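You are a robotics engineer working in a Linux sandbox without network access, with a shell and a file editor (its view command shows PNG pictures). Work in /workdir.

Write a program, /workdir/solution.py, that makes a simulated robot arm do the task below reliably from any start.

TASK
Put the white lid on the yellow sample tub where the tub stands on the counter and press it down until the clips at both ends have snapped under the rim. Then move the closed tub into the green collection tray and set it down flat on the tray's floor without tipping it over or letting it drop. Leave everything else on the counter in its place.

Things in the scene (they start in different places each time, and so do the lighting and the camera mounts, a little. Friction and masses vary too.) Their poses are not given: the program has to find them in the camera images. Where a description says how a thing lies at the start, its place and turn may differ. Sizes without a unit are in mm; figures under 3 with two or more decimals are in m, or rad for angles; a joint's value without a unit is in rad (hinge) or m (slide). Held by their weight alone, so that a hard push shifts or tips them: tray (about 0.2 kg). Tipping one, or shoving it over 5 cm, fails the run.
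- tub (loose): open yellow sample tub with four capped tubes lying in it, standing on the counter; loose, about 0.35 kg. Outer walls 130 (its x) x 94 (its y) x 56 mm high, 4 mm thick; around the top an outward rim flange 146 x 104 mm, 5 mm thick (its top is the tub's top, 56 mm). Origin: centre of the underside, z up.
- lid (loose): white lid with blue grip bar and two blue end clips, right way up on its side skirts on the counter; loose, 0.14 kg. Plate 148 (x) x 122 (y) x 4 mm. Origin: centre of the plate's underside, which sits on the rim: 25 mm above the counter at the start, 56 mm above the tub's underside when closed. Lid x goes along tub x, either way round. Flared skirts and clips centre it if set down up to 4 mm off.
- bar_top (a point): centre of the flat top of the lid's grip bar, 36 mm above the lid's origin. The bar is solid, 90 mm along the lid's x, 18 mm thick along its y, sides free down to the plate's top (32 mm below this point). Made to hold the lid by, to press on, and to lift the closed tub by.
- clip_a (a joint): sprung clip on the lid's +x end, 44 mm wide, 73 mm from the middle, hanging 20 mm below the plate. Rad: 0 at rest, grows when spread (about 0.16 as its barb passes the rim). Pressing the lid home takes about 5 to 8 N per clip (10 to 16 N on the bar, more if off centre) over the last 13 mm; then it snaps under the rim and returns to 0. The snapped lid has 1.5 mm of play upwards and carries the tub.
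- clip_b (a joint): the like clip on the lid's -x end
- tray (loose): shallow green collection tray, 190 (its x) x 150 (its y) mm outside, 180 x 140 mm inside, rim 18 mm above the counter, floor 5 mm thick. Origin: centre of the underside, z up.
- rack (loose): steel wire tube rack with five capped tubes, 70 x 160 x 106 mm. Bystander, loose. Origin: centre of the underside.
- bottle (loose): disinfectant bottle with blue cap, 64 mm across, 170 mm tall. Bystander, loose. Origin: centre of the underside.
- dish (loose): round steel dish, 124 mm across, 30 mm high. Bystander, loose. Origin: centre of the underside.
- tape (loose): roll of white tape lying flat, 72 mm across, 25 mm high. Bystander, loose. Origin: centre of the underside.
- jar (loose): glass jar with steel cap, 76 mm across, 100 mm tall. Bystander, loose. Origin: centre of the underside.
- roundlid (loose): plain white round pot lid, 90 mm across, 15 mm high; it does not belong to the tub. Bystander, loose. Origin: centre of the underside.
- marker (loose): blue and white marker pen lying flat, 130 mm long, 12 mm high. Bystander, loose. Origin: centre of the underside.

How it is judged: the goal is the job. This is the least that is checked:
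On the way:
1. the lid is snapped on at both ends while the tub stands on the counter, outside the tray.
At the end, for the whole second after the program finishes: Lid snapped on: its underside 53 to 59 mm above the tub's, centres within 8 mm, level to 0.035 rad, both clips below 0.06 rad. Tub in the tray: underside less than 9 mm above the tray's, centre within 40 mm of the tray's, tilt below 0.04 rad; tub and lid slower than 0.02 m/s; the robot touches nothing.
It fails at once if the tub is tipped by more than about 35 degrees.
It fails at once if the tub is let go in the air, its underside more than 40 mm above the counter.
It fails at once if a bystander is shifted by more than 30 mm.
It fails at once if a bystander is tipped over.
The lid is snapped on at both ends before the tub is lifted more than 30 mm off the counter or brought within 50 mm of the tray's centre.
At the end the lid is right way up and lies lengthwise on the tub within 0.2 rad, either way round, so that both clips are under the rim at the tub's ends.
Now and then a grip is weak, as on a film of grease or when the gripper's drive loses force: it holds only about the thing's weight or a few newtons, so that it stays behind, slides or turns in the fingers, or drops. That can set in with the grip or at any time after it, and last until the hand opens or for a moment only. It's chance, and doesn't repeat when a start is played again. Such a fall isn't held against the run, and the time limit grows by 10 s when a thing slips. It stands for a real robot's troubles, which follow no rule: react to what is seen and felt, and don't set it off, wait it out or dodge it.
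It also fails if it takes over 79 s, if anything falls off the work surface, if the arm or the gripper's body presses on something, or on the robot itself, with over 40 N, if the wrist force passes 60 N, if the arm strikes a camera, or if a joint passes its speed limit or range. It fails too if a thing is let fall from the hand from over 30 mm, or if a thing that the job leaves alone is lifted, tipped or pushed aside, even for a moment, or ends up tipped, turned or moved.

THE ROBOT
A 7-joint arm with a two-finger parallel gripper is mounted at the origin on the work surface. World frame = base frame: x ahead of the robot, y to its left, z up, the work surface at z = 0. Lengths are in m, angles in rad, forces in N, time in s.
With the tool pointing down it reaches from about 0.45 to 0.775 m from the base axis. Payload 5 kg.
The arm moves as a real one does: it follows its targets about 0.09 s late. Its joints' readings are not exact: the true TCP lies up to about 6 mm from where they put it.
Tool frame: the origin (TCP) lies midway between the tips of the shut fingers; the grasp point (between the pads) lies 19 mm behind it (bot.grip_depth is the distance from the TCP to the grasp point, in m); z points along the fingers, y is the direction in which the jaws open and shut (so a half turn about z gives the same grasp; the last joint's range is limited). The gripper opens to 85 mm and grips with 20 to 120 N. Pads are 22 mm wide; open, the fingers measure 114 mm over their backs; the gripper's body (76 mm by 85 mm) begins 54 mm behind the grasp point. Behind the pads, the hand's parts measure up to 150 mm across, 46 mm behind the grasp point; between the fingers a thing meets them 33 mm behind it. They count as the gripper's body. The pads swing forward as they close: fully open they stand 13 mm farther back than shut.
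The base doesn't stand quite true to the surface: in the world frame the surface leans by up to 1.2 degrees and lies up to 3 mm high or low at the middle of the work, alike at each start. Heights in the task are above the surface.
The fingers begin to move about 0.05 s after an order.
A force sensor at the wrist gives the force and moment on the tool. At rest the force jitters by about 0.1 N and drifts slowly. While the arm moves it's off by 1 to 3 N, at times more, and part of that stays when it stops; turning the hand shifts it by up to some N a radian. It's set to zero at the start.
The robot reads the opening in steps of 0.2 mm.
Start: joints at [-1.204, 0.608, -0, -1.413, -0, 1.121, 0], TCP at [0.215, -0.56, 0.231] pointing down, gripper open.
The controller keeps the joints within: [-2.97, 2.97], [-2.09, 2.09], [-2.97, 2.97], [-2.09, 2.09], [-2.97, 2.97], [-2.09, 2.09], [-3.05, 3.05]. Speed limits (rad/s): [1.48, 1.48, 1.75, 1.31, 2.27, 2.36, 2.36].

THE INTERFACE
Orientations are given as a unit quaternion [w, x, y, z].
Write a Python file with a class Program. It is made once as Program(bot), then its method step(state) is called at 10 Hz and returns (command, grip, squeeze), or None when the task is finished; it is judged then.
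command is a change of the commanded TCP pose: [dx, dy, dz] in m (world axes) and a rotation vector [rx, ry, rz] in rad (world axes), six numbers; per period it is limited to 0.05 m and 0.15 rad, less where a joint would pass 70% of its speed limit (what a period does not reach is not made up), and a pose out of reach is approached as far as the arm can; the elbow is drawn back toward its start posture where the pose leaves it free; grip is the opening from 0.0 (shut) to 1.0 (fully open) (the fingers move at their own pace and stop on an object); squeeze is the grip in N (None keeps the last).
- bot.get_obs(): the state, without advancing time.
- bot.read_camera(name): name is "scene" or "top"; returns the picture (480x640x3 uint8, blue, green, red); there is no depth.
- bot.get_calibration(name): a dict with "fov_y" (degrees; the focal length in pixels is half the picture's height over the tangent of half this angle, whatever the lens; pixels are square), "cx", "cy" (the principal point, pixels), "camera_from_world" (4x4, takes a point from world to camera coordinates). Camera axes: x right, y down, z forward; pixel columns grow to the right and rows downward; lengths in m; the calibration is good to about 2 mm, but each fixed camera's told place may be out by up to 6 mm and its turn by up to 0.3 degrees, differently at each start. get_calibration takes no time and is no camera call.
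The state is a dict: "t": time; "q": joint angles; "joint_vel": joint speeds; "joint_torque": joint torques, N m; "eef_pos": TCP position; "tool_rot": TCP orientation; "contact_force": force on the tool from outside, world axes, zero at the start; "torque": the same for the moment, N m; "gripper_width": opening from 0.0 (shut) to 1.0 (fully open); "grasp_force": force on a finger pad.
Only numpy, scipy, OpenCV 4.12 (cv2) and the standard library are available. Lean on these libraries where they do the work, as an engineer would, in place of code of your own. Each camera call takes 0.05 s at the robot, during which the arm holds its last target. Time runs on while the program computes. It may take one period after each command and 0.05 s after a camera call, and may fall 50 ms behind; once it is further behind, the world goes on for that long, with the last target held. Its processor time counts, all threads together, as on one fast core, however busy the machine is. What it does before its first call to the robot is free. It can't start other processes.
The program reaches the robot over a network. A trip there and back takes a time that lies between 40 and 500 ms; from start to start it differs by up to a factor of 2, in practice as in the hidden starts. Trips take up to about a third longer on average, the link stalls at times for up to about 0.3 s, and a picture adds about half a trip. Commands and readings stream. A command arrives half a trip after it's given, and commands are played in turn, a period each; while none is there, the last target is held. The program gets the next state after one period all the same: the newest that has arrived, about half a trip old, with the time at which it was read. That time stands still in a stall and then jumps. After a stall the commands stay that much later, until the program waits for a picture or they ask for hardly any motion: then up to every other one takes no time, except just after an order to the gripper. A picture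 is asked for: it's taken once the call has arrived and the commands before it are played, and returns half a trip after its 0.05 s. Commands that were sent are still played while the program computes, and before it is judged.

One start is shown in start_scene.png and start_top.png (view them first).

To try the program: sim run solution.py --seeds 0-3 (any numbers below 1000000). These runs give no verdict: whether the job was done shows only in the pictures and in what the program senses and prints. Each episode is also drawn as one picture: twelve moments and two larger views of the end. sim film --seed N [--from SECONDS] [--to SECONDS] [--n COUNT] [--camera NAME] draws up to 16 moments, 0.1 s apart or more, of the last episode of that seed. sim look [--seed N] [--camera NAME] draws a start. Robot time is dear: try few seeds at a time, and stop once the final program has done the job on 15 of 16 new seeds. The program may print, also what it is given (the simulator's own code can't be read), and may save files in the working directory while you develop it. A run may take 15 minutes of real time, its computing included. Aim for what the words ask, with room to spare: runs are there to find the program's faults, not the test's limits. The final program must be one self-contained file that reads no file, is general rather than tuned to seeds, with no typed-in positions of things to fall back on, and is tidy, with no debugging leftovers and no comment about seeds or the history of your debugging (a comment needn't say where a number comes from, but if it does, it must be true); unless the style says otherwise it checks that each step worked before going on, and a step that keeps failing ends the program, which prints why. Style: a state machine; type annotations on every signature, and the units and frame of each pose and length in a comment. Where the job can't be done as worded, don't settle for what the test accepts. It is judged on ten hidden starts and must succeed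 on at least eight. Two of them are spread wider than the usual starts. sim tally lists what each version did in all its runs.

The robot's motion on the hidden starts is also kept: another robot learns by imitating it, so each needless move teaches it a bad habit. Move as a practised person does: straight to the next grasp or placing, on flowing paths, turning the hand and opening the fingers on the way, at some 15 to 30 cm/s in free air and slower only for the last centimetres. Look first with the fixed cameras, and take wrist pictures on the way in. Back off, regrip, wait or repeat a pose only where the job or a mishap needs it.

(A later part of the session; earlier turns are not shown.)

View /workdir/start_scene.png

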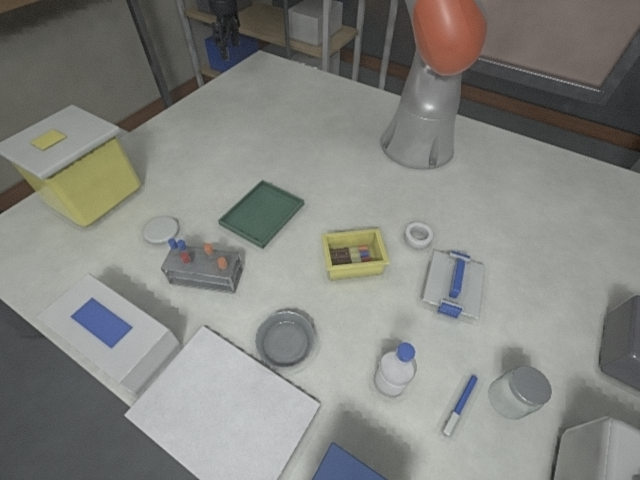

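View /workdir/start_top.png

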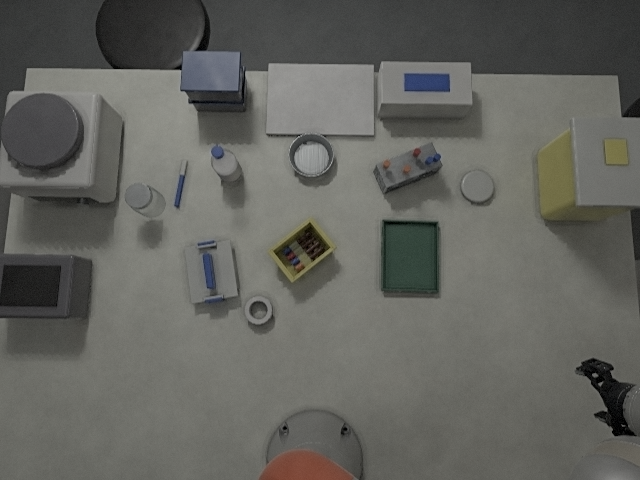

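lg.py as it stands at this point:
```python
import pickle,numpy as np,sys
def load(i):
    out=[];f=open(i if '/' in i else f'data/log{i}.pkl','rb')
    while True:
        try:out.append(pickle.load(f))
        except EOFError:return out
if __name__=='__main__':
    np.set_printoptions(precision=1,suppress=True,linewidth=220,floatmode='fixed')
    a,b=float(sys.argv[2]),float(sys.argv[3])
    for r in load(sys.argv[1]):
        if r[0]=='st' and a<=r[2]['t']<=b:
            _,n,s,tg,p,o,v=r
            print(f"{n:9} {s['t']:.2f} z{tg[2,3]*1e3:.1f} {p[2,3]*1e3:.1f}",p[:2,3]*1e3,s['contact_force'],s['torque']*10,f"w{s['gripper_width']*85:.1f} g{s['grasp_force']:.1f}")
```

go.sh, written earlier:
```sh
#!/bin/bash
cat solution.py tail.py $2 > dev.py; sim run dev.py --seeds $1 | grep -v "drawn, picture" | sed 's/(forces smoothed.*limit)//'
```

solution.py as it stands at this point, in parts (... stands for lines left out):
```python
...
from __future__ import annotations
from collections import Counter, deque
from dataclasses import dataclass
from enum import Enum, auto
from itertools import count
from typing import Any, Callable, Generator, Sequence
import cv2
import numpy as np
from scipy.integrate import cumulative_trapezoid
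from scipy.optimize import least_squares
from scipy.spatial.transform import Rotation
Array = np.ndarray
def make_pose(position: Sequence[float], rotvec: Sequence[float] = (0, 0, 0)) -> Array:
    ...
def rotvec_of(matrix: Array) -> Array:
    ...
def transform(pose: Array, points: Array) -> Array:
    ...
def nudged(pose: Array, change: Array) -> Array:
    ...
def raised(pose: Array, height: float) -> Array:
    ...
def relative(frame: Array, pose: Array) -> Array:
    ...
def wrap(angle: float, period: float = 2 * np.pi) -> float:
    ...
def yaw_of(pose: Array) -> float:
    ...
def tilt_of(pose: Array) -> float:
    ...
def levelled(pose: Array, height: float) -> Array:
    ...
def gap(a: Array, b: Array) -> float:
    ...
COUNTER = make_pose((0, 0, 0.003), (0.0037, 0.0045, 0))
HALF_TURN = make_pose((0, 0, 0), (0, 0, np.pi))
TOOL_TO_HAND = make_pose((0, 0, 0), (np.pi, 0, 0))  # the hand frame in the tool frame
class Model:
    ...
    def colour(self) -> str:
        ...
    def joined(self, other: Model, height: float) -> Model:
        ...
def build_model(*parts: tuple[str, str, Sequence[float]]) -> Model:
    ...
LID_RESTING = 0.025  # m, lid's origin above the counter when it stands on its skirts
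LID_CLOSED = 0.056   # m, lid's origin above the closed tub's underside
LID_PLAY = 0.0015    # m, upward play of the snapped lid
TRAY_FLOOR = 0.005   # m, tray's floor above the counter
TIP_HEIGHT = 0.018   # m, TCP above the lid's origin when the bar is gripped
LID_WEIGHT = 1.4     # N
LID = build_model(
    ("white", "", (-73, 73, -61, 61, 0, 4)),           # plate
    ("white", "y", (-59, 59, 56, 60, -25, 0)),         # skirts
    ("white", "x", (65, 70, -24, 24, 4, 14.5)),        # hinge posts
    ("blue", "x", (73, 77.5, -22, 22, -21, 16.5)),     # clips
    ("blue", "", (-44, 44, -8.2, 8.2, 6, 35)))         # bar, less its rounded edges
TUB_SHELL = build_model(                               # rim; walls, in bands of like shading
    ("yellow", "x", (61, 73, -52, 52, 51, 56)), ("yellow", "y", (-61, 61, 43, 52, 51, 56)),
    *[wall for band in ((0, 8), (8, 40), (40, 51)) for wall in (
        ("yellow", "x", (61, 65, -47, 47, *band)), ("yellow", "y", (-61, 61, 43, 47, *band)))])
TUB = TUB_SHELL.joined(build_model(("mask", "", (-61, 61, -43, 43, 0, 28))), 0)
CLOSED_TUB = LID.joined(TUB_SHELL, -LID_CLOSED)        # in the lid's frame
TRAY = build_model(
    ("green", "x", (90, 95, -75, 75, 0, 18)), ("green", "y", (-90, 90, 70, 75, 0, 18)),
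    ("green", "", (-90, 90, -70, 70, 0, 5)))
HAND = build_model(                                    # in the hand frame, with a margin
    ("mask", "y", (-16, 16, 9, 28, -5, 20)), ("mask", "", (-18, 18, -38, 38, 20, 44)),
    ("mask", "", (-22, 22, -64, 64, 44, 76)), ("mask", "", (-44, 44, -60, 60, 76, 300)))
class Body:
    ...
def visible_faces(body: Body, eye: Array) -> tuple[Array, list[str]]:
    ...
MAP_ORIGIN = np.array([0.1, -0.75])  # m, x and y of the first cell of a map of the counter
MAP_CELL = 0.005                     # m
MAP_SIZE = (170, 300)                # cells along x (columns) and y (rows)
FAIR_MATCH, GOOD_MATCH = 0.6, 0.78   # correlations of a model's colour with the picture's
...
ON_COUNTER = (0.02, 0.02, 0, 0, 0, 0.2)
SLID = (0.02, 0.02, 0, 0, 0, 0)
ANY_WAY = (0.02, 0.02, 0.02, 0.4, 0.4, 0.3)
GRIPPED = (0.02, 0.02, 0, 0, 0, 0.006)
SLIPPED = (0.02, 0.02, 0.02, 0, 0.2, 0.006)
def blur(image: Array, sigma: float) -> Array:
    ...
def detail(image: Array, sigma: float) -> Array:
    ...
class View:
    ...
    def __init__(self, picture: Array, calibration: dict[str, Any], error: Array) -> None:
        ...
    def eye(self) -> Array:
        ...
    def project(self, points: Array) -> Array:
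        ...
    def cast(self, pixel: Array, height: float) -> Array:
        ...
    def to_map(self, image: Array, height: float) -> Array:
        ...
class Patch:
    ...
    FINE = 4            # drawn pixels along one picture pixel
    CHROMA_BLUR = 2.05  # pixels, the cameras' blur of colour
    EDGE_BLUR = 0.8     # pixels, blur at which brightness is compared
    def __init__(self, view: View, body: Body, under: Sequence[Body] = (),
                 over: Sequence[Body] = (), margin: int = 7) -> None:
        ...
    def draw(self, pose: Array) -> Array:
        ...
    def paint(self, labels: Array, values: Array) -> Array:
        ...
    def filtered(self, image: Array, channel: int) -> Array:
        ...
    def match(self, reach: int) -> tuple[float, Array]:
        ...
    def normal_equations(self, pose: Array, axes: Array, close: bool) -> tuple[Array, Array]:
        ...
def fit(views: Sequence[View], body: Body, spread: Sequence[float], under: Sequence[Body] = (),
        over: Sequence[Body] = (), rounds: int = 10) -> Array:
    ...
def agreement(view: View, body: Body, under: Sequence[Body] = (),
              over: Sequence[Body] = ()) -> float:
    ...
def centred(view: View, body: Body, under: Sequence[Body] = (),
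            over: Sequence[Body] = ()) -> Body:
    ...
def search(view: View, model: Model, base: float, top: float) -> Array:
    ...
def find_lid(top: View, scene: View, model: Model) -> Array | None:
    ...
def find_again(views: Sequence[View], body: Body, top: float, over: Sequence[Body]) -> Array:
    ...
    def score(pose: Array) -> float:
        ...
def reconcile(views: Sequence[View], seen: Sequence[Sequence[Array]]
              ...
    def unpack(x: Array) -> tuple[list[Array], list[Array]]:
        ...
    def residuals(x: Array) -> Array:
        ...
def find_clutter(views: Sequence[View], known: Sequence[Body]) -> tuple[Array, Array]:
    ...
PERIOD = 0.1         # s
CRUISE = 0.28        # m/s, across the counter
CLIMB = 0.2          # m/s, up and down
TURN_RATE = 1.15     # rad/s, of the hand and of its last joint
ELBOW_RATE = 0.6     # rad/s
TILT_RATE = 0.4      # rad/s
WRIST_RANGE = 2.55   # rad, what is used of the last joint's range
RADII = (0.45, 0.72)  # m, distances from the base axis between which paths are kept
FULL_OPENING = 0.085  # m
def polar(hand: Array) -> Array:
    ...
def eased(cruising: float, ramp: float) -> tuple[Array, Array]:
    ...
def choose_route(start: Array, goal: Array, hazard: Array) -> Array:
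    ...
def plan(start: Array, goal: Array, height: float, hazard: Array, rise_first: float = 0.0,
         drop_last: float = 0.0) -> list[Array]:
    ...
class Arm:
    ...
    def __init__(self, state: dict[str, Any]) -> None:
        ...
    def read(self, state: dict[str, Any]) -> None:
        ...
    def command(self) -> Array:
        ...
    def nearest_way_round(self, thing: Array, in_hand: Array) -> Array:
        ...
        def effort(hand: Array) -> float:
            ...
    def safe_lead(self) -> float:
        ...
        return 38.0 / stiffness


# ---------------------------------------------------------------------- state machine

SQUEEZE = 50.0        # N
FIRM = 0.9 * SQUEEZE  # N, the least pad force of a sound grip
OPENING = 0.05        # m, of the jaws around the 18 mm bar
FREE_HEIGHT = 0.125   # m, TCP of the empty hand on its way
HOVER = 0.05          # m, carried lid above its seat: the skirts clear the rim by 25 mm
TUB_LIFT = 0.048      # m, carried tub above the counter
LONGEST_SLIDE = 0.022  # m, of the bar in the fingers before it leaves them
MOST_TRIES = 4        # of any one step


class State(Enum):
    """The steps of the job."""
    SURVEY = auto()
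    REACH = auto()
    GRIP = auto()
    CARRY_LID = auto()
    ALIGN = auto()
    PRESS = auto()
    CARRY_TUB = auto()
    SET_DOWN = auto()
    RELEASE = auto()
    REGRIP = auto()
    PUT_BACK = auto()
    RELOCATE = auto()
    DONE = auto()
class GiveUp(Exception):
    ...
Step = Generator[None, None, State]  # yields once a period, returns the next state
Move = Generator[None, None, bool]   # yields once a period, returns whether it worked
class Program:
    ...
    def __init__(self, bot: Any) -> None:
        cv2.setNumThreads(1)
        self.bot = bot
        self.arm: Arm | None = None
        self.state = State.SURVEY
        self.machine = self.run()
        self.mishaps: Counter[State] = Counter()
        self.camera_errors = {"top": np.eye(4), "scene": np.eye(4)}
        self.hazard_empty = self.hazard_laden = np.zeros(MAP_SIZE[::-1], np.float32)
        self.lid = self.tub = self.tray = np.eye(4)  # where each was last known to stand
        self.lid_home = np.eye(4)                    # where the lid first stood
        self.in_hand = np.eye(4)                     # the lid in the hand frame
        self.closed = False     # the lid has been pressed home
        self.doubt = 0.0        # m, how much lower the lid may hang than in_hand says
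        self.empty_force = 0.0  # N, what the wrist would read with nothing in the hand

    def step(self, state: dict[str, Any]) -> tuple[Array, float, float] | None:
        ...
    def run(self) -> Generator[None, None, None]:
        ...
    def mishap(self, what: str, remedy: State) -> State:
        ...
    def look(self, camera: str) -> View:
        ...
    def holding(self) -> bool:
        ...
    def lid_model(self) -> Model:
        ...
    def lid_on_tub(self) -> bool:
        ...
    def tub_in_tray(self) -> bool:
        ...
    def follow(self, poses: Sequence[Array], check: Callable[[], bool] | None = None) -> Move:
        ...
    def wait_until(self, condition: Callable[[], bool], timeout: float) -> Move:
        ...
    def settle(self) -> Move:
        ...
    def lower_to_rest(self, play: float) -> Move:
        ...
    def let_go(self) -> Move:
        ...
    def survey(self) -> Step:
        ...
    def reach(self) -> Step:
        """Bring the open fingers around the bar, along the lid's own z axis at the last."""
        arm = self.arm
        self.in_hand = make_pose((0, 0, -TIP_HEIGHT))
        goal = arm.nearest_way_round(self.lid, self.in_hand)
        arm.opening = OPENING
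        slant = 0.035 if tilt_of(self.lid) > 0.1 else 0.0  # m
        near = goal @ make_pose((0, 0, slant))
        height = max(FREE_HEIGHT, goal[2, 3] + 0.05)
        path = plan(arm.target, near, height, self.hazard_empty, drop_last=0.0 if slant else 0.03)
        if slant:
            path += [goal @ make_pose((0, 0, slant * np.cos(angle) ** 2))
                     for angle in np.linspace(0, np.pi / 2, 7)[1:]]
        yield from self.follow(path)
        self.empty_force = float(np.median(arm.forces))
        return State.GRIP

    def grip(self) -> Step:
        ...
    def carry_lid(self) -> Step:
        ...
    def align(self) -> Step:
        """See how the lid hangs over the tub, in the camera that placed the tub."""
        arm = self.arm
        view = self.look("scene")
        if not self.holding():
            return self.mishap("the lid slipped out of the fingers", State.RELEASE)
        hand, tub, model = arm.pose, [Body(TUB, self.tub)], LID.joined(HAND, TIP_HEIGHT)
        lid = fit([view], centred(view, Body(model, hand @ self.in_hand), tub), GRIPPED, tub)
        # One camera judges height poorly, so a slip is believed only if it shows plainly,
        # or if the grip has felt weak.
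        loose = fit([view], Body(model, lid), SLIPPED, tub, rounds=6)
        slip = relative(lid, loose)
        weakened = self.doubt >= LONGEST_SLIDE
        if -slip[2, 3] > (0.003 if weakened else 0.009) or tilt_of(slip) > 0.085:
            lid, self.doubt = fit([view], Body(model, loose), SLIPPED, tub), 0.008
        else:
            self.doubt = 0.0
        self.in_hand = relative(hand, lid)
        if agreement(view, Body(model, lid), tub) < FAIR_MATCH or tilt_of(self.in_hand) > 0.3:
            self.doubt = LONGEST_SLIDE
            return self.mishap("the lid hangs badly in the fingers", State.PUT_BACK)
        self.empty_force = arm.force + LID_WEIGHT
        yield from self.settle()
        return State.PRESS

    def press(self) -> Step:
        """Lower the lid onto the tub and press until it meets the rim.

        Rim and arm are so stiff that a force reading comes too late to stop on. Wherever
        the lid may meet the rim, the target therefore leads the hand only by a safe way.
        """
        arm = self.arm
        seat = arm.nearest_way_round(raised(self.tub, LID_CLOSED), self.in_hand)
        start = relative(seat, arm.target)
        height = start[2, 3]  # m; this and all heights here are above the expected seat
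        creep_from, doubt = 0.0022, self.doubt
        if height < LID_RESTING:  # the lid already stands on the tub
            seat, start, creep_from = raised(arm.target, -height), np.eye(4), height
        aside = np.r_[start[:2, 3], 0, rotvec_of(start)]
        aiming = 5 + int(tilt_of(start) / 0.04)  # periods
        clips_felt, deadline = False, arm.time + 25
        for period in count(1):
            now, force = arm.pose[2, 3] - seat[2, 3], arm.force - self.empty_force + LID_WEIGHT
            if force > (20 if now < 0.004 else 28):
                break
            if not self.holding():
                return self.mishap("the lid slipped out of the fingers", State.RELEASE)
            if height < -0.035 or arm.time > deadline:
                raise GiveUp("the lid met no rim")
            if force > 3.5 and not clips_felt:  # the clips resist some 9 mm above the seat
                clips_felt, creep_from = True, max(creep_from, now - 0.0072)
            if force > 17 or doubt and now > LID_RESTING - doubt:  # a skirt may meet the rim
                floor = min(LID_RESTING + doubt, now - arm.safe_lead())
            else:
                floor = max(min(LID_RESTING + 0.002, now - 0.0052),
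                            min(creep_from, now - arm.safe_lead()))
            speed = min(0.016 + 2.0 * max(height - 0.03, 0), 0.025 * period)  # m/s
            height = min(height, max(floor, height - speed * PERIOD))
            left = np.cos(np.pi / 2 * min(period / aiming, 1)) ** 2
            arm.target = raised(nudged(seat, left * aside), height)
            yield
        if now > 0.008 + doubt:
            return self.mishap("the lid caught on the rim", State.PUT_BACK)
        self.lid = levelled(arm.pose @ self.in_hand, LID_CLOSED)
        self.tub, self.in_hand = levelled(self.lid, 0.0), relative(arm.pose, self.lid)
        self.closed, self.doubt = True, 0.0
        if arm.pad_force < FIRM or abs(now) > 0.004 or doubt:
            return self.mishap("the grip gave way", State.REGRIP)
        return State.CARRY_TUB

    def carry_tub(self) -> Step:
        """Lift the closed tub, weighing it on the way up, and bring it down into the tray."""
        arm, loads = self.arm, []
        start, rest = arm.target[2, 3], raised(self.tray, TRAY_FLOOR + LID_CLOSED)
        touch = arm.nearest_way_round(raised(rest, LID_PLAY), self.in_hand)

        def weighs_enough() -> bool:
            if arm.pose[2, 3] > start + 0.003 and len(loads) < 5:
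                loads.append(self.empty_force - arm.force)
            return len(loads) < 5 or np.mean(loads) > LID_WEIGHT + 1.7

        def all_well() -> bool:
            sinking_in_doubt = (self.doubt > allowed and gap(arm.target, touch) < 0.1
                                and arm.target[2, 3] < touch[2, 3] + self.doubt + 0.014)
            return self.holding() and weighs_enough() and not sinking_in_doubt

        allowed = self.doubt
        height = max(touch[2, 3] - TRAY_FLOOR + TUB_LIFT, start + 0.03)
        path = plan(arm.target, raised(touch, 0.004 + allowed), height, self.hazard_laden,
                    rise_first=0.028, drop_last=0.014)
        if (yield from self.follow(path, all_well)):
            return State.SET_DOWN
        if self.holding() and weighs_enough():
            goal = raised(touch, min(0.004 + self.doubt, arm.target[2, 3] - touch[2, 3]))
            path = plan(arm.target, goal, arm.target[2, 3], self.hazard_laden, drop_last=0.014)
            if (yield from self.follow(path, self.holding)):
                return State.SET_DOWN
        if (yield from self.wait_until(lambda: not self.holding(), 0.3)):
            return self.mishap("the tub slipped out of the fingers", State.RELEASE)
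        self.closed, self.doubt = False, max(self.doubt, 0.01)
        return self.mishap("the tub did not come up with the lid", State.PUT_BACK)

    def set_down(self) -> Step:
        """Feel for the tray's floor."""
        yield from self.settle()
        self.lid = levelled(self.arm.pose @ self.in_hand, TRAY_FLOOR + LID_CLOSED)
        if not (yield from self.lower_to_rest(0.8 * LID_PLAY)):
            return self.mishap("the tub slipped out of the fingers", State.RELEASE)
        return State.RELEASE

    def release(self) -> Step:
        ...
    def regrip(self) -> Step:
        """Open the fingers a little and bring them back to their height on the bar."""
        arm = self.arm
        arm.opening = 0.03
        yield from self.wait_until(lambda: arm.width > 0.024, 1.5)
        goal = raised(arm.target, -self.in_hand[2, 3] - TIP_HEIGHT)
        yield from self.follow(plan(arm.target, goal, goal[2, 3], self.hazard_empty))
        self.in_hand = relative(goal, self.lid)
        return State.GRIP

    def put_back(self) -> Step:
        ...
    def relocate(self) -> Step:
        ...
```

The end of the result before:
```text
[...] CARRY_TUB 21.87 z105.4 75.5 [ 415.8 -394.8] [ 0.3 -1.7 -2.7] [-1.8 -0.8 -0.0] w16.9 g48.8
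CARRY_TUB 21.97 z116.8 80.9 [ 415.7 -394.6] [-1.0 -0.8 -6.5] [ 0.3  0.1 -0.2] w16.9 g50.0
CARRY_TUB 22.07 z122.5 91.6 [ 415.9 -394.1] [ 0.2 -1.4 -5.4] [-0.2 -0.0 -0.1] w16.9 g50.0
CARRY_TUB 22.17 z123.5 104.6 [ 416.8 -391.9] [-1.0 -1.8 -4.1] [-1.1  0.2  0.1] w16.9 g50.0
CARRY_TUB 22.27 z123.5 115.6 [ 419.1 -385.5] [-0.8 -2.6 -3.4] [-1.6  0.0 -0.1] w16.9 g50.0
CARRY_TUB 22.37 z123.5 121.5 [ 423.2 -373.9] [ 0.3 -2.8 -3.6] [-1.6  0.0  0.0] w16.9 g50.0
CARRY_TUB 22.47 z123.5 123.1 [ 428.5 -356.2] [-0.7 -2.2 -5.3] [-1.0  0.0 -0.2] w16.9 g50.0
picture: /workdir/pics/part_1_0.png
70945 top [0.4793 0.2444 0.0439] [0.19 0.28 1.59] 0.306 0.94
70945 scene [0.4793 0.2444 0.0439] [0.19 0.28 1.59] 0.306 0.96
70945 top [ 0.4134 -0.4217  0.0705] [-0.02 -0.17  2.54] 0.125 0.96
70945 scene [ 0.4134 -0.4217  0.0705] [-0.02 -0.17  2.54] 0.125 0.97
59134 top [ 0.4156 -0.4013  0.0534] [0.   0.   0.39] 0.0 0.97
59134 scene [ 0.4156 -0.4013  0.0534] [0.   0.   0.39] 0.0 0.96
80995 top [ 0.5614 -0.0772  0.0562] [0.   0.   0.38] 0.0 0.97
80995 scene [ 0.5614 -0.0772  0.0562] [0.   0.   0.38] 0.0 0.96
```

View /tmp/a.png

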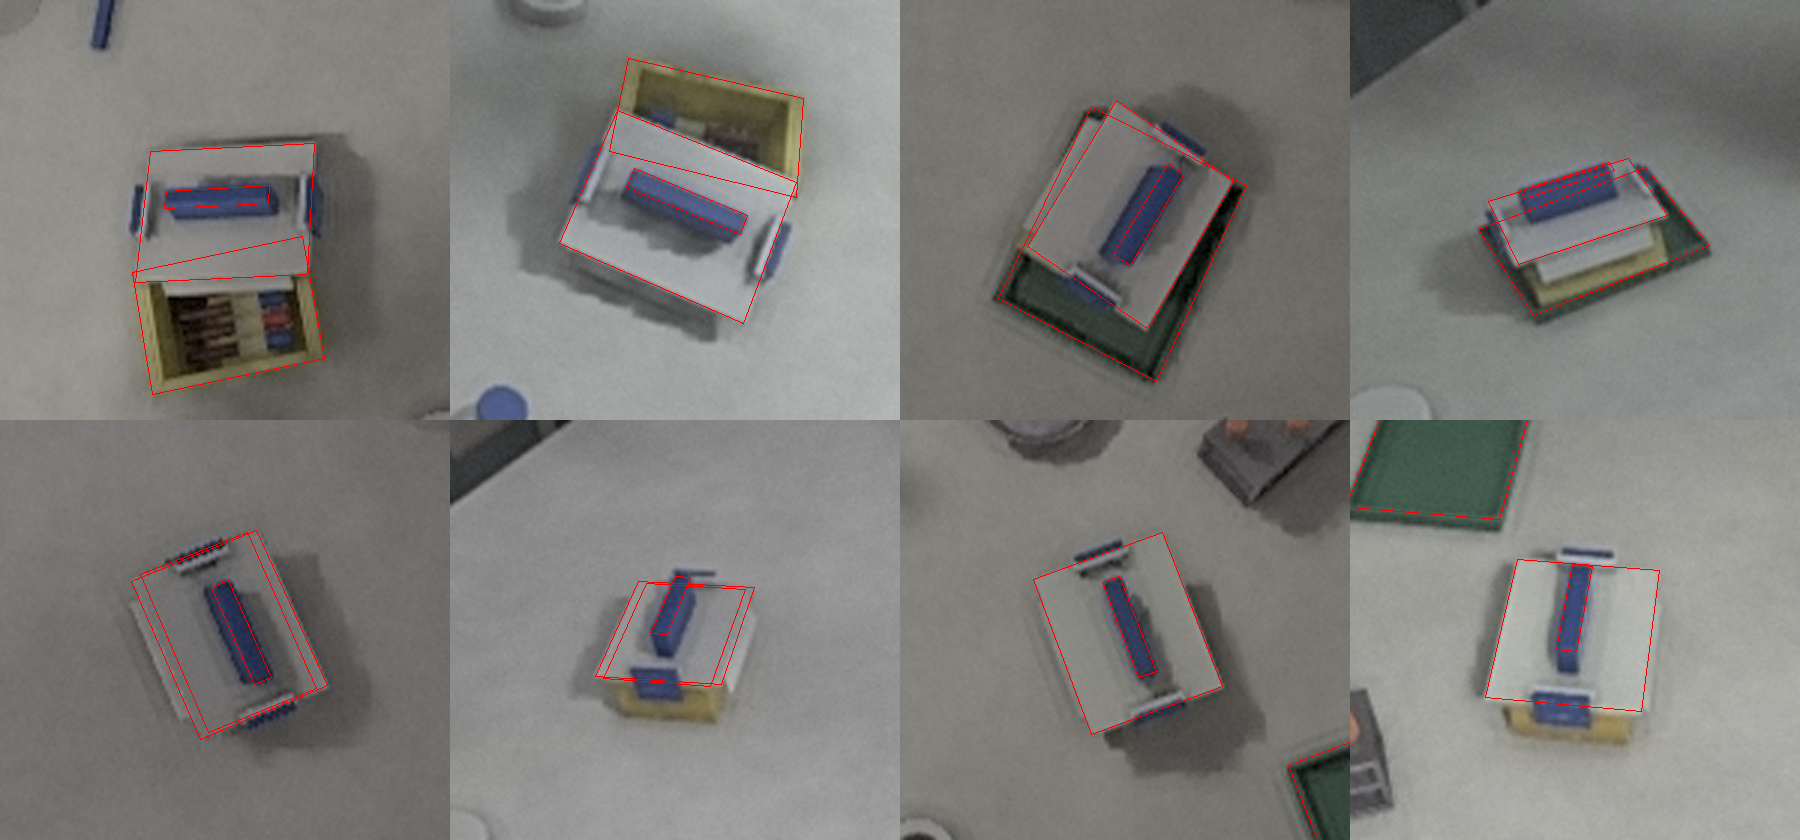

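```bash
cd /workdir; python3 - <<'E'
s=open('solution.py').read()
def rep(a,b):
    global s
    assert s.count(a)==1,a
    s=s.replace(a,b)
rep("raised(arm.target, -self.in_hand[2, 3] - TIP_HEIGHT)","raised(arm.target, TIP_HEIGHT + self.in_hand[2, 3])")
rep("or abs(now) > 0.004 or doubt:","or abs(now) > 0.004 or doubt >= SEEN_SLIDE:")
rep("SLIPPED, tub), 0.008","SLIPPED, tub), SEEN_SLIDE")
rep("MOST_TRIES = 4 ","SEEN_SLIDE = 0.008    # m, how far a slide judged by one camera may be out\nMOST_TRIES = 4 ")
rep("else 28):","else 25):")
a=s.index("    def carry_tub");b=s.index("    def set_down")
s=s[:a]+'''    def carry_tub(self) -> Step:
        """Lift the closed tub, weighing it on the way up, and bring it down into the tray."""
        arm, doubt, loads = self.arm, self.doubt, []
        start, rest = arm.target[2, 3], raised(self.tray, TRAY_FLOOR + LID_CLOSED)
        touch = arm.nearest_way_round(raised(rest, LID_PLAY), self.in_hand)

        def all_well() -> bool:
            if arm.pose[2, 3] > start + 0.003 and len(loads) < 4:
                loads.append(self.empty_force - arm.force)
            too_light = len(loads) == 4 and np.mean(loads) < LEAST_LOAD
            held = self.holding()
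            may_strike = (self.doubt > doubt and gap(arm.target, touch) < 0.1
                          and arm.target[2, 3] < touch[2, 3] + self.doubt + 0.014)
            return held and not too_light and not may_strike

        height = max(touch[2, 3] - TRAY_FLOOR + TUB_LIFT, start + 0.03)
        path = plan(arm.target, raised(touch, 0.004 + doubt), height, self.hazard_laden,
                    rise_first=0.028, drop_last=0.014)
        if (yield from self.follow(path, all_well)):
            return State.SET_DOWN
        if (yield from self.wait_until(lambda: not self.holding(), 0.6)):
            return self.mishap("the tub slipped out of the fingers", State.RELEASE)
        if self.empty_force - arm.force < LEAST_LOAD:  # weighed again, at rest
            self.closed, self.doubt = False, max(self.doubt, SEEN_SLIDE)
            return self.mishap("the tub did not come up with the lid", State.PUT_BACK)
        goal = raised(touch, min(0.004 + self.doubt, arm.target[2, 3] - touch[2, 3]))
        path = plan(arm.target, goal, arm.target[2, 3], self.hazard_laden, drop_last=0.014)
        if (yield from self.follow(path, self.holding)):
            return State.SET_DOWN
        return self.mishap("the tub slipped out of the fingers", State.RELEASE)

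'''+s[b:]
rep("OPENING = 0.05 ","LEAST_LOAD = 2.9      # N, more than the lid weighs and less than the closed tub\nOPENING = 0.05 ")
open('solution.py','w').write(s)
E
python3 - <<'E'
from lg import load
import glob,numpy as np
for f in glob.glob('/workdir/data/log*.pkl'):
    R=[r for r in load(f) if r[0]=='st']; o=[]
    for n in('CARRY_LID','CARRY_TUB'):
        C=[r for r in R if r[1]==n]; z=C[0][4][2,3]; o.append(np.mean([r[6]['empty_force']-r[2]['contact_force'][2] for r in C if r[4][2,3]>z+.003][:4]).round(1))
    print(*o,end=' | ')
E
cat > inj.py <<'E'
_Log=Program
OFF={'70945':(0,.0045,0),'80995':(.006,0,0),'75617':(0,.012,.008),'57910':(0,-.0045,0)}
class Program(_Log):
    n=0;k=0
    def press(s):
        s.n+=1
        if s.n==1 and s.id in OFF:
            x,y,d=OFF[s.id]; s.tub=s.tub@make_pose((x,y,0)); s.doubt=d
        return (yield from super().press())
    def carry_tub(s):
        if s.id=='70945': s.empty_force-=3; s.fix=True
        return (yield from super().carry_tub())
    def step(s,st):
        if s.state.name=='CARRY_TUB':
            s.k+=1
            if s.id=='70945' and s.k==11: s.empty_force+=3
            if s.id=='80995' and s.k==15: st=dict(st,grasp_force=30.)
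        return super().step(st)
E
./go.sh 0,3,6,7 inj.py;  for i in 70945 80995 57910 75617; do echo $i; python3 lg.py $i 0 15 | grep PRESS | awk 'NR%3==0' | cut -c10-100 | tail -n +3|head -14; done
```

```text
2.3 5.4 | 1.8 5.2 | 1.9 5.0 | 1.8 7.1 | 2.4 4.7 | 1.3 4.7 | 1.5 4.6 | 2.5 -2.4 | 1.4 6.3 | 2.9 5.7 | 2.1 5.0 | 2.6 5.7 | 2.2 4.6 | 1.2 5.1 | seed 0: ran (19.59 s, 0.48 s of it while the program computed)
  peaks : {'wrist_N': 32.2, 'joint_speed': 0.46}
  printed:
    log 70945
    Done: the closed tub stands in the tray.
    log 70945 REACH@0.0 GRIP@4.0 CARRY_LID@4.4 PRESS@7.1 CARRY_TUB@11.3 SET_DOWN@16.1 RELEASE@16.9 DONE@18.0
seed 3: ran (25.07 s, 0.4 s of it while the program computed)
  peaks : {'wrist_N': 27.69, 'joint_speed': 0.37}
  printed:
    log 80995
    Done: the closed tub stands in the tray.
    log 80995 REACH@0.0 GRIP@4.3 CARRY_LID@4.7 PRESS@6.8 CARRY_TUB@14.3 SET_DOWN@18.6 RELEASE@22.5 DONE@23.6
seed 6: ran (17.05 s, 0.5 s of it while the program computed)
  peaks : {'wrist_N': 30.71, 'joint_speed': 0.47}
  printed:
    log 57910
    Done: the closed tub stands in the tray.
    log 57910 REACH@0.0 GRIP@3.5 CARRY_LID@3.9 PRESS@7.0 CARRY_TUB@11.1 SET_DOWN@13.4 RELEASE@14.4 DONE@15.5
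seed 7: ran (41.63 s, 0.92 s of it while the program computed)
  peaks : {'wrist_N': 29.98, 'joint_speed': 0.37}
  printed:
    log 75617
    11.7 s, PRESS: the lid caught on the rim
    Done: the closed tub stands in the tray.
    log 75617 REACH@0.0 GRIP@4.4 CARRY_LID@4.8 PRESS@7.2 PUT_BACK@11.7 RELOCATE@21.7 REACH@24.2 GRIP@27.5 CARRY_LID@27.9 PRESS@30.3 CARRY_TUB@34.1 SET_DOWN@38.2 RELEASE@39.0 DONE@40.1
4 run
70945
 8.28 z99.5 104.0 [388.6 237.4] [-0.1  0.1 -1.5] [ 0.0 -0.0  0.1] w16.9 g49.0
 8.58 z94.7 99.1 [388.6 237.4] [ 0.1  0.4 -1.7] [ 0.0 -0.1 -0.1] w16.9 g49.0
 8.88 z89.9 94.3 [388.6 237.3] [-0.1  0.2 -1.6] [-0.2 -0.0 -0.2] w16.9 g49.0
 9.18 z85.1 89.5 [388.6 237.4] [-0.1 -0.0 -1.1] [ 0.1 -0.2 -0.1] w16.9 g49.0
 9.48 z80.3 84.8 [388.7 237.4] [ 0.2 -0.2  1.4] [-0.3 -0.2 -0.0] w16.9 g49.3
 9.78 z76.2 80.0 [388.9 237.4] [ 1.3 -0.2  0.8] [-0.0 -3.7 -0.1] w16.9 g49.5
 10.08 z75.8 76.3 [388.8 237.4] [1.3 0.4 0.8] [ 0.3 -3.5 -0.3] w16.9 g49.4
 10.38 z75.2 75.8 [388.7 237.3] [-0.7  1.3 -1.8] [ 2.6  0.6 -0.2] w16.9 g49.0
 10.68 z74.6 75.1 [388.6 237.4] [ 0.4  0.6 -1.0] [ 0.9 -0.1 -0.1] w16.9 g49.1
 10.98 z73.9 74.5 [388.6 237.4] [ 0.3  0.5 -1.1] [ 0.9 -0.4 -0.0] w16.9 g49.1
80995
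 7.87 z99.5 103.7 [451.5 259.9] [-0.2 -0.5 -1.6] [-0.0  0.1  0.1] w16.9 g49.3
 8.16 z94.7 99.0 [451.5 259.9] [-0.4 -0.3 -2.1] [-0.1 -0.0 -0.0] w16.9 g49.3
 8.47 z89.9 94.2 [451.6 260.0] [1.7 0.3 6.9] [-1.0  1.4  0.0] w16.9 g50.4
 8.77 z87.0 89.5 [451.8 260.1] [0.7 1.6 7.3] [ 0.7  4.4 -0.8] w16.9 g50.8
 9.07 z86.2 86.9 [451.4 259.9] [-0.8  0.0 -1.1] [-0.8  1.9  0.0] w16.9 g49.6
 9.37 z85.3 86.0 [451.4 259.9] [-1.5 -0.3 -0.7] [-1.1  2.6 -0.1] w16.9 g49.6
 9.67 z84.4 85.1 [451.5 259.9] [-0.7 -0.3  0.5] [-0.7  1.2 -0.1] w16.9 g49.6
 9.97 z83.6 84.3 [451.5 259.9] [-0.4 -0.5  0.9] [-0.2  1.1 -0.2] w16.9 g49.7
 10.27 z82.7 83.5 [451.5 259.9] [-0.6 -0.5  0.6] [-0.8  1.6 -0.3] w16.9 g49.7
 10.57 z81.9 82.6 [451.5 259.9] [-0.9 -0.1  0.7] [-0.9  2.3 -0.2] w16.9 g49.7
 10.87 z81.1 81.8 [451.5 259.9] [-0.9 -0.5  0.9] [-1.4  3.0 -0.2] w16.9 g49.7
 11.16 z80.3 81.0 [451.5 259.9] [-1.0 -0.4  1.7] [-1.7  3.8 -0.2] w16.9 g49.8
 11.46 z79.5 80.2 [451.4 259.9] [-1.3 -0.7  1.9] [-2.1  4.7 -0.2] w16.9 g49.9
 11.77 z78.7 79.4 [451.4 259.9] [-1.6 -0.9  2.8] [-2.3  5.5 -0.2] w16.9 g50.0
57910
 8.18 z99.5 104.2 [414.1 288.7] [-0.6 -0.2 -1.2] [-0.3  0.2 -0.1] w16.9 g49.5
 8.48 z94.7 99.2 [414.1 288.8] [-0.5  0.1 -0.9] [-0.1  0.4 -0.1] w16.9 g49.5
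 8.78 z89.9 94.4 [414.1 288.8] [-0.5  0.2 -0.9] [-0.1  0.3  0.0] w16.9 g49.5
 9.08 z85.1 89.6 [414.1 288.8] [-0.1  0.2 -1.0] [ 0.0  0.1 -0.0] w16.9 g49.5
 9.38 z80.3 84.9 [414.2 288.8] [-0.2 -0.6  0.9] [-0.3  0.2 -0.3] w16.9 g49.8
 9.68 z76.2 80.1 [414.2 288.8] [-0.5  0.1  0.6] [-0.3  0.2 -0.5] w16.9 g49.7
 9.98 z75.6 76.3 [414.2 288.8] [-0.6  0.2  0.0] [ 0.2  0.0 -0.8] w16.9 g49.7
 10.28 z75.0 75.7 [414.2 288.7] [ 0.3  0.4 -1.5] [ 0.2  0.4 -0.0] w16.9 g49.5
 10.58 z74.2 74.9 [414.1 288.8] [-0.9  0.3 -0.9] [ 0.5  0.7 -0.1] w16.9 g49.5
 10.88 z73.5 74.2 [414.1 288.8] [-1.1  0.5 -1.1] [ 0.7  1.2 -0.1] w16.9 g49.6
75617
 8.29 z105.9 106.9 [439.5 442.7] [-0.4 -0.7 -1.8] [-0.1  0.1  0.0] w16.9 g49.3
 8.59 z104.6 105.6 [439.5 442.7] [-0.2 -0.0 -1.1] [0.0 0.0 0.1] w16.9 g49.3
 8.89 z103.4 104.3 [439.5 442.7] [-0.3  0.0 -1.7] [0.1 0.0 0.3] w16.9 g49.3
 9.19 z102.1 103.1 [439.5 442.7] [-0.3  0.5 -1.5] [ 0.2 -0.0  0.0] w16.9 g49.3
 9.49 z100.8 101.8 [439.5 442.7] [-0.4  0.2 -0.9] [0.0 0.2 0.2] w16.9 g49.3
 9.79 z99.6 100.6 [439.5 442.7] [-0.6  0.1 -1.4] [ 0.0  0.2 -0.1] w16.9 g49.3
 10.09 z98.5 99.5 [439.5 442.8] [-1.5  0.8  4.3] [-1.0  1.6 -0.1] w16.9 g50.1
 10.39 z97.8 98.8 [439.5 443.0] [-3.9  1.2 13.9] [-5.6  4.0 -0.7] w16.9 g51.7
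 10.69 z97.4 98.3 [439.6 443.0] [-4.5  0.9 18.8] [-9.7  4.5 -0.9] w16.9 g53.0
 10.99 z97.0 98.0 [439.6 443.0] [-4.8  0.5 21.6] [-12.2   4.6  -0.8] w16.9 g54.2
 11.29 z96.8 97.8 [439.6 443.0] [-4.8 -0.1 23.2] [-14.1   4.7  -1.1] w16.9 g55.5
 11.37 z96.7 97.7 [439.6 443.0] [-5.1 -0.1 23.7] [-14.5   4.7  -1.1] w16.9 g55.8
```

```bash
cd /workdir; sed -i 's/^LEAST_LOAD = 2.9 /LEAST_LOAD = 3.3 /' solution.py; awk 'length>100{print FILENAME": "FNR}' solution.py; python3 -m pyflakes solution.py 2>&1 | head; sed -n '1,330p' solution.py
```

```text
"""Snap the lid onto the sample tub, then stand the closed tub in the tray.

Units are m, rad, N and s unless a comment says otherwise. A pose is a 4x4 matrix.
Unless a comment says otherwise, poses and points are in the counter frame: the world
frame leaned so that the counter's surface is z = 0. The hand frame has its origin at the
TCP, y along the jaws' travel and z up, away from the fingertips.
"""
from __future__ import annotations

from collections import Counter, deque
from dataclasses import dataclass
from enum import Enum, auto
from itertools import count
from typing import Any, Callable, Generator, Sequence

import cv2
import numpy as np
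from scipy.integrate import cumulative_trapezoid
from scipy.optimize import least_squares
from scipy.spatial.transform import Rotation

Array = np.ndarray


# --------------------------------------------------------------------------- geometry

def make_pose(position: Sequence[float], rotvec: Sequence[float] = (0, 0, 0)) -> Array:
    """Pose from a position (m) and a rotation vector (rad), both in the parent frame."""
    pose = np.eye(4)
    pose[:3, :3] = Rotation.from_rotvec(rotvec).as_matrix()
    pose[:3, 3] = position
    return pose


def rotvec_of(matrix: Array) -> Array:
    """Rotation vector (rad) of a pose or a rotation matrix."""
    return Rotation.from_matrix(matrix[:3, :3]).as_rotvec()


def transform(pose: Array, points: Array) -> Array:
    """Points (m) of the pose's own frame, in its parent frame."""
    return points @ pose[:3, :3].T + pose[:3, 3]


def nudged(pose: Array, change: Array) -> Array:
    """The pose shifted (change[:3], m) and turned (change[3:], rad) in its own frame."""
    return pose @ make_pose(change[:3], change[3:])


def raised(pose: Array, height: float) -> Array:
    """The pose moved up by height (m)."""
    return make_pose((0, 0, height)) @ pose


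def relative(frame: Array, pose: Array) -> Array:
    """The pose in the given frame."""
    return np.linalg.inv(frame) @ pose


def wrap(angle: float, period: float = 2 * np.pi) -> float:
    """The angle (rad) brought within half a period of zero."""
    return (angle + period / 2) % period - period / 2


def yaw_of(pose: Array) -> float:
    """Heading (rad) of the pose's x axis."""
    return float(np.arctan2(pose[1, 0], pose[0, 0]))


def tilt_of(pose: Array) -> float:
    """Angle (rad) between the pose's z axis and that of its parent frame."""
    return float(np.arccos(np.clip(pose[2, 2], -1, 1)))


def levelled(pose: Array, height: float) -> Array:
    """The pose with its place and heading kept, but level and at z = height (m)."""
    return make_pose((*pose[:2, 3], height), (0, 0, yaw_of(pose)))


def gap(a: Array, b: Array) -> float:
    """Horizontal distance (m) between two poses."""
    return float(np.linalg.norm(a[:2, 3] - b[:2, 3]))


# The counter frame in the world frame. Its lean, the same at every start, was measured by touch.
COUNTER = make_pose((0, 0, 0.003), (0.0037, 0.0045, 0))
HALF_TURN = make_pose((0, 0, 0), (0, 0, np.pi))
TOOL_TO_HAND = make_pose((0, 0, 0), (np.pi, 0, 0))  # the hand frame in the tool frame


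# ----------------------------------------------------------------------------- models

@dataclass(frozen=True)
class Model:
    """A rigid thing made of boxes that do not overlap."""
    boxes: Array            # (n, axis, low and high), m, in the thing's own frame
    kinds: tuple[str, ...]  # each box's colour, or "mask" for what a fit must ignore

    @property
    def colour(self) -> str:
        """The colour by which the thing is recognised."""
        return next(kind for kind in self.kinds if kind not in ("white", "mask"))

    def joined(self, other: Model, height: float) -> Model:
        """This model with another added, whose origin lies at z = height (m) in this one."""
        return Model(np.vstack([self.boxes, other.boxes + [[0], [0], [height]]]),
                     self.kinds + other.kinds)


def build_model(*parts: tuple[str, str, Sequence[float]]) -> Model:
    """Model from (kind, axis to mirror the box in or "", (x0, x1, y0, y1, z0, z1) in mm)."""
    boxes, kinds = [], []
    for kind, mirror, limits in parts:
        box = np.reshape(limits, (3, 2)) / 1000
        boxes.append(box)
        kinds.append(kind)
        if mirror:
            twin, axis = box.copy(), "xy".index(mirror)
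            twin[axis] = -box[axis, ::-1]
            boxes.append(twin)
            kinds.append(kind)
    return Model(np.array(boxes), tuple(kinds))


LID_RESTING = 0.025  # m, lid's origin above the counter when it stands on its skirts
LID_CLOSED = 0.056   # m, lid's origin above the closed tub's underside
LID_PLAY = 0.0015    # m, upward play of the snapped lid
TRAY_FLOOR = 0.005   # m, tray's floor above the counter
TIP_HEIGHT = 0.018   # m, TCP above the lid's origin when the bar is gripped
LID_WEIGHT = 1.4     # N

LID = build_model(
    ("white", "", (-73, 73, -61, 61, 0, 4)),           # plate
    ("white", "y", (-59, 59, 56, 60, -25, 0)),         # skirts
    ("white", "x", (65, 70, -24, 24, 4, 14.5)),        # hinge posts
    ("blue", "x", (73, 77.5, -22, 22, -21, 16.5)),     # clips
    ("blue", "", (-44, 44, -8.2, 8.2, 6, 35)))         # bar, less its rounded edges
TUB_SHELL = build_model(                               # rim; walls, in bands of like shading
    ("yellow", "x", (61, 73, -52, 52, 51, 56)), ("yellow", "y", (-61, 61, 43, 52, 51, 56)),
    *[wall for band in ((0, 8), (8, 40), (40, 51)) for wall in (
        ("yellow", "x", (61, 65, -47, 47, *band)), ("yellow", "y", (-61, 61, 43, 47, *band)))])
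TUB = TUB_SHELL.joined(build_model(("mask", "", (-61, 61, -43, 43, 0, 28))), 0)
CLOSED_TUB = LID.joined(TUB_SHELL, -LID_CLOSED)        # in the lid's frame
TRAY = build_model(
    ("green", "x", (90, 95, -75, 75, 0, 18)), ("green", "y", (-90, 90, 70, 75, 0, 18)),
    ("green", "", (-90, 90, -70, 70, 0, 5)))
HAND = build_model(                                    # in the hand frame, with a margin
    ("mask", "y", (-16, 16, 9, 28, -5, 20)), ("mask", "", (-18, 18, -38, 38, 20, 44)),
    ("mask", "", (-22, 22, -64, 64, 44, 76)), ("mask", "", (-44, 44, -60, 60, 76, 300)))


@dataclass(frozen=True)
class Body:
    """A model at a pose."""
    model: Model
    pose: Array


def visible_faces(body: Body, eye: Array) -> tuple[Array, list[str]]:
    """Faces turned to the eye (m), far ones first: corners (m, body frame) and kinds."""
    boxes = body.model.boxes
    eye = transform(np.linalg.inv(body.pose), eye)
    below = boxes[:, None, :, 1] <= boxes[None, :, :, 0] + 1e-9
    behind = (below & (eye >= boxes[:, None, :, 1])
              | below.transpose(1, 0, 2) & (eye <= boxes[:, None, :, 0])).any(axis=2)
    behind &= ~behind.T
    left, quads, kinds = list(range(len(boxes))), [], []
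    while left:
        i = left.pop(int(np.argmin(behind[np.ix_(left, left)].sum(axis=0))))
        for a, b, c in ((0, 1, 2), (1, 2, 0), (2, 0, 1)):
            if not boxes[i, a, 0] <= eye[a] <= boxes[i, a, 1]:
                quad = np.empty((4, 3))
                quad[:, a] = boxes[i, a, int(eye[a] > boxes[i, a, 1])]
                quad[:, b] = boxes[i, b, [0, 0, 1, 1]]
                quad[:, c] = boxes[i, c, [0, 1, 1, 0]]
                quads.append(quad)
                kinds.append(body.model.kinds[i])
    return np.array(quads), kinds


# ----------------------------------------------------------------------------- vision

MAP_ORIGIN = np.array([0.1, -0.75])  # m, x and y of the first cell of a map of the counter
MAP_CELL = 0.005                     # m
MAP_SIZE = (170, 300)                # cells along x (columns) and y (rows)
FAIR_MATCH, GOOD_MATCH = 0.6, 0.78   # correlations of a model's colour with the picture's

# How far a fit may go from its first guess: m along and rad about the body's x, y and z.
ON_COUNTER = (0.02, 0.02, 0, 0, 0, 0.2)
SLID = (0.02, 0.02, 0, 0, 0, 0)
ANY_WAY = (0.02, 0.02, 0.02, 0.4, 0.4, 0.3)
GRIPPED = (0.02, 0.02, 0, 0, 0, 0.006)
SLIPPED = (0.02, 0.02, 0.02, 0, 0.2, 0.006)


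def blur(image: Array, sigma: float) -> Array:
    """Gaussian blur of sigma pixels."""
    return cv2.GaussianBlur(image, (0, 0), sigma, borderType=cv2.BORDER_REPLICATE)


def detail(image: Array, sigma: float) -> Array:
    """The image blurred by sigma pixels, without its broad shading."""
    image = blur(image, sigma)
    return image - blur(image, 2.0)


class View:
    """A picture and the camera that took it."""

    def __init__(self, picture: Array, calibration: dict[str, Any], error: Array) -> None:
        """error: the true camera frame in the told one."""
        focal = picture.shape[0] / 2 / np.tan(np.radians(calibration["fov_y"]) / 2)
        self.lens = np.array([[focal, 0, calibration["cx"]], [0, focal, calibration["cy"]],
                              [0, 0, 1]])
        self.from_counter = relative(error, calibration["camera_from_world"] @ COUNTER)
        picture = picture.astype(np.float32)
        grey = np.median(picture[150:400:4, 100:540:4], axis=(0, 1))
        blue, green, red = cv2.split(picture * (grey.mean() / grey))
        self.brightness = cv2.cvtColor(picture, cv2.COLOR_BGR2GRAY)
        blueness = blue - (green + red) / 2
        self.chroma = {"blue": blueness, "yellow": blueness, "green": 3 * (green - red)}
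        total = blur(blue + green + red, 1.0) + 30
        greenness = green - red - 2 * np.maximum(blue - green, 0) - np.maximum(red - blue, 0)
        self.colours = {  # 0 to 1: how clearly a pixel has the colour
            name: np.clip((excess / total - faint) / (clear - faint), 0, 1)
            for name, excess, faint, clear in (
                ("blue", blue - np.maximum(green, red), 0.02, 0.08),
                ("yellow", np.minimum(green, red) - blue, 0.02, 0.1),
                ("green", greenness, 0.006, 0.022))}

    @property
    def eye(self) -> Array:
        """The camera's position (m)."""
        return np.linalg.inv(self.from_counter)[:3, 3]

    def project(self, points: Array) -> Array:
        """Pixels of points (m)."""
        rays = transform(self.from_counter, points) @ self.lens.T
        return rays[..., :2] / rays[..., 2:]

    def cast(self, pixel: Array, height: float) -> Array:
        """The point (m) seen at a pixel, if it lies at z = height (m)."""
        ray = self.from_counter[:3, :3].T @ np.linalg.solve(self.lens, [*pixel, 1])
        return self.eye + ray * (height - self.eye[2]) / ray[2]

    def to_map(self, image: Array, height: float) -> Array:
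        """The image as a map of the plane z = height (m)."""
        cells = np.array([[MAP_CELL, 0, MAP_ORIGIN[0]], [0, MAP_CELL, MAP_ORIGIN[1]],
                          [0, 0, height], [0, 0, 1]])
        return cv2.warpPerspective(image, self.lens @ self.from_counter[:3] @ cells, MAP_SIZE,
                                   flags=cv2.INTER_LINEAR | cv2.WARP_INVERSE_MAP)


class Patch:
    """The part of a view around one body, compared with drawings of that body.

    Each face is drawn in the flat colour that suits the picture best, so the light does
    not matter. Bodies in `under` are drawn before the body, those in `over` after it.
    """
    FINE = 4            # drawn pixels along one picture pixel
    CHROMA_BLUR = 2.05  # pixels, the cameras' blur of colour
    EDGE_BLUR = 0.8     # pixels, blur at which brightness is compared

    def __init__(self, view: View, body: Body, under: Sequence[Body] = (),
                 over: Sequence[Body] = (), margin: int = 7) -> None:
        """margin: pixels kept around the body."""
        self.view, self.bodies, self.own = view, [*under, body, *over], len(under)
        self.colour = body.model.colour
        faces = [visible_faces(each, view.eye) for each in self.bodies]
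        self.quads = [quads for quads, _ in faces]
        self.kinds = np.array(["counter"] + [kind for _, kinds in faces for kind in kinds])
        solid = self.quads[self.own][np.array(faces[self.own][1]) != "mask"]
        pixels = view.project(transform(body.pose, solid.reshape(-1, 3)))
        full, least = np.array(view.brightness.shape[::-1]), 2 * margin + 8
        self.corner = np.clip(pixels.min(axis=0) - margin, 0, full - least).astype(int)
        end = np.clip(pixels.max(axis=0) + margin, self.corner + least, full).astype(int)
        self.size = tuple(int(n) for n in end - self.corner)
        self.window = np.s_[self.corner[1]:end[1], self.corner[0]:end[0]]
        self.seen = (detail(view.brightness[self.window], 0.6).ravel(),
                     view.chroma[self.colour][self.window].ravel())

    def draw(self, pose: Array) -> Array:
        """Fine image of face numbers, with the body at the pose."""
        labels = np.zeros((self.size[1] * self.FINE, self.size[0] * self.FINE), np.uint8)
        label = 0
        for i, (body, quads) in enumerate(zip(self.bodies, self.quads)):
            pixels = self.view.project(transform(pose if i == self.own else body.pose, quads))
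            fine = (pixels - self.corner + 0.5) * self.FINE - 0.5
            for polygon in np.round(fine * 16).astype(np.int32):
                label += 1
                cv2.fillConvexPoly(labels, polygon, label, cv2.LINE_8, 4)
        return labels

    def paint(self, labels: Array, values: Array) -> Array:
        """Picture-sized image in which each face has its value."""
        table = np.zeros(256, np.float32)
        table[:len(values)] = values
        return cv2.resize(cv2.LUT(labels, table), self.size, interpolation=cv2.INTER_AREA)

    def filtered(self, image: Array, channel: int) -> Array:
        """A drawing as it would show in brightness (channel 0) or chroma (channel 1)."""
        return blur(image, self.CHROMA_BLUR) if channel else detail(image, self.EDGE_BLUR)

    def match(self, reach: int) -> tuple[float, Array]:
        """Best correlation of the body's colour within reach (pixels), and its shift (pixels)."""
        labels, inner = self.draw(self.bodies[self.own].pose), np.s_[reach:-reach, reach:-reach]
        drawn = blur(self.paint(labels, self.kinds == self.colour), 1.5)[inner]
        shown = np.float32(self.paint(labels, self.kinds == "mask")[inner] < 0.5)
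        if (drawn * shown).sum() < 20:
            return 0.0, np.zeros(2)
        scores = cv2.matchTemplate(self.view.colours[self.colour][self.window], drawn,
                                   cv2.TM_CCOEFF_NORMED, mask=shown)
        scores[~(abs(scores) <= 1)] = 0  # where the picture has none of the colour
        _, best, _, where = cv2.minMaxLoc(scores)
        return best, np.subtract(where, reach)

    def normal_equations(self, pose: Array, axes: Array, close: bool) -> tuple[Array, Array]:
        """Robust Gauss-Newton system for nudging the pose along the given axes.

        Brightness has sharp but misleading edges, so it counts only once the fit is close.
        """
        (width, height), faces = self.size, len(self.kinds)
        rows, columns = np.arange(height * self.FINE), np.arange(width * self.FINE)
        cell = (rows // self.FINE)[:, None] * width + columns // self.FINE
        cover = np.bincount((cell * faces + self.draw(pose)).ravel(),
                            minlength=width * height * faces)
        cover = cover.reshape(height, width, faces).astype(np.float32) / self.FINE ** 2
        masked = cv2.dilate(cover[..., self.kinds == "mask"].sum(axis=2), np.ones((3, 3)))
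        used = ((masked < 0.05) & (cv2.erode(cover[..., 0], np.ones((9, 9))) < 0.95)).ravel()
        shown = np.flatnonzero(cover.sum(axis=(0, 1)) > 0.5)
```

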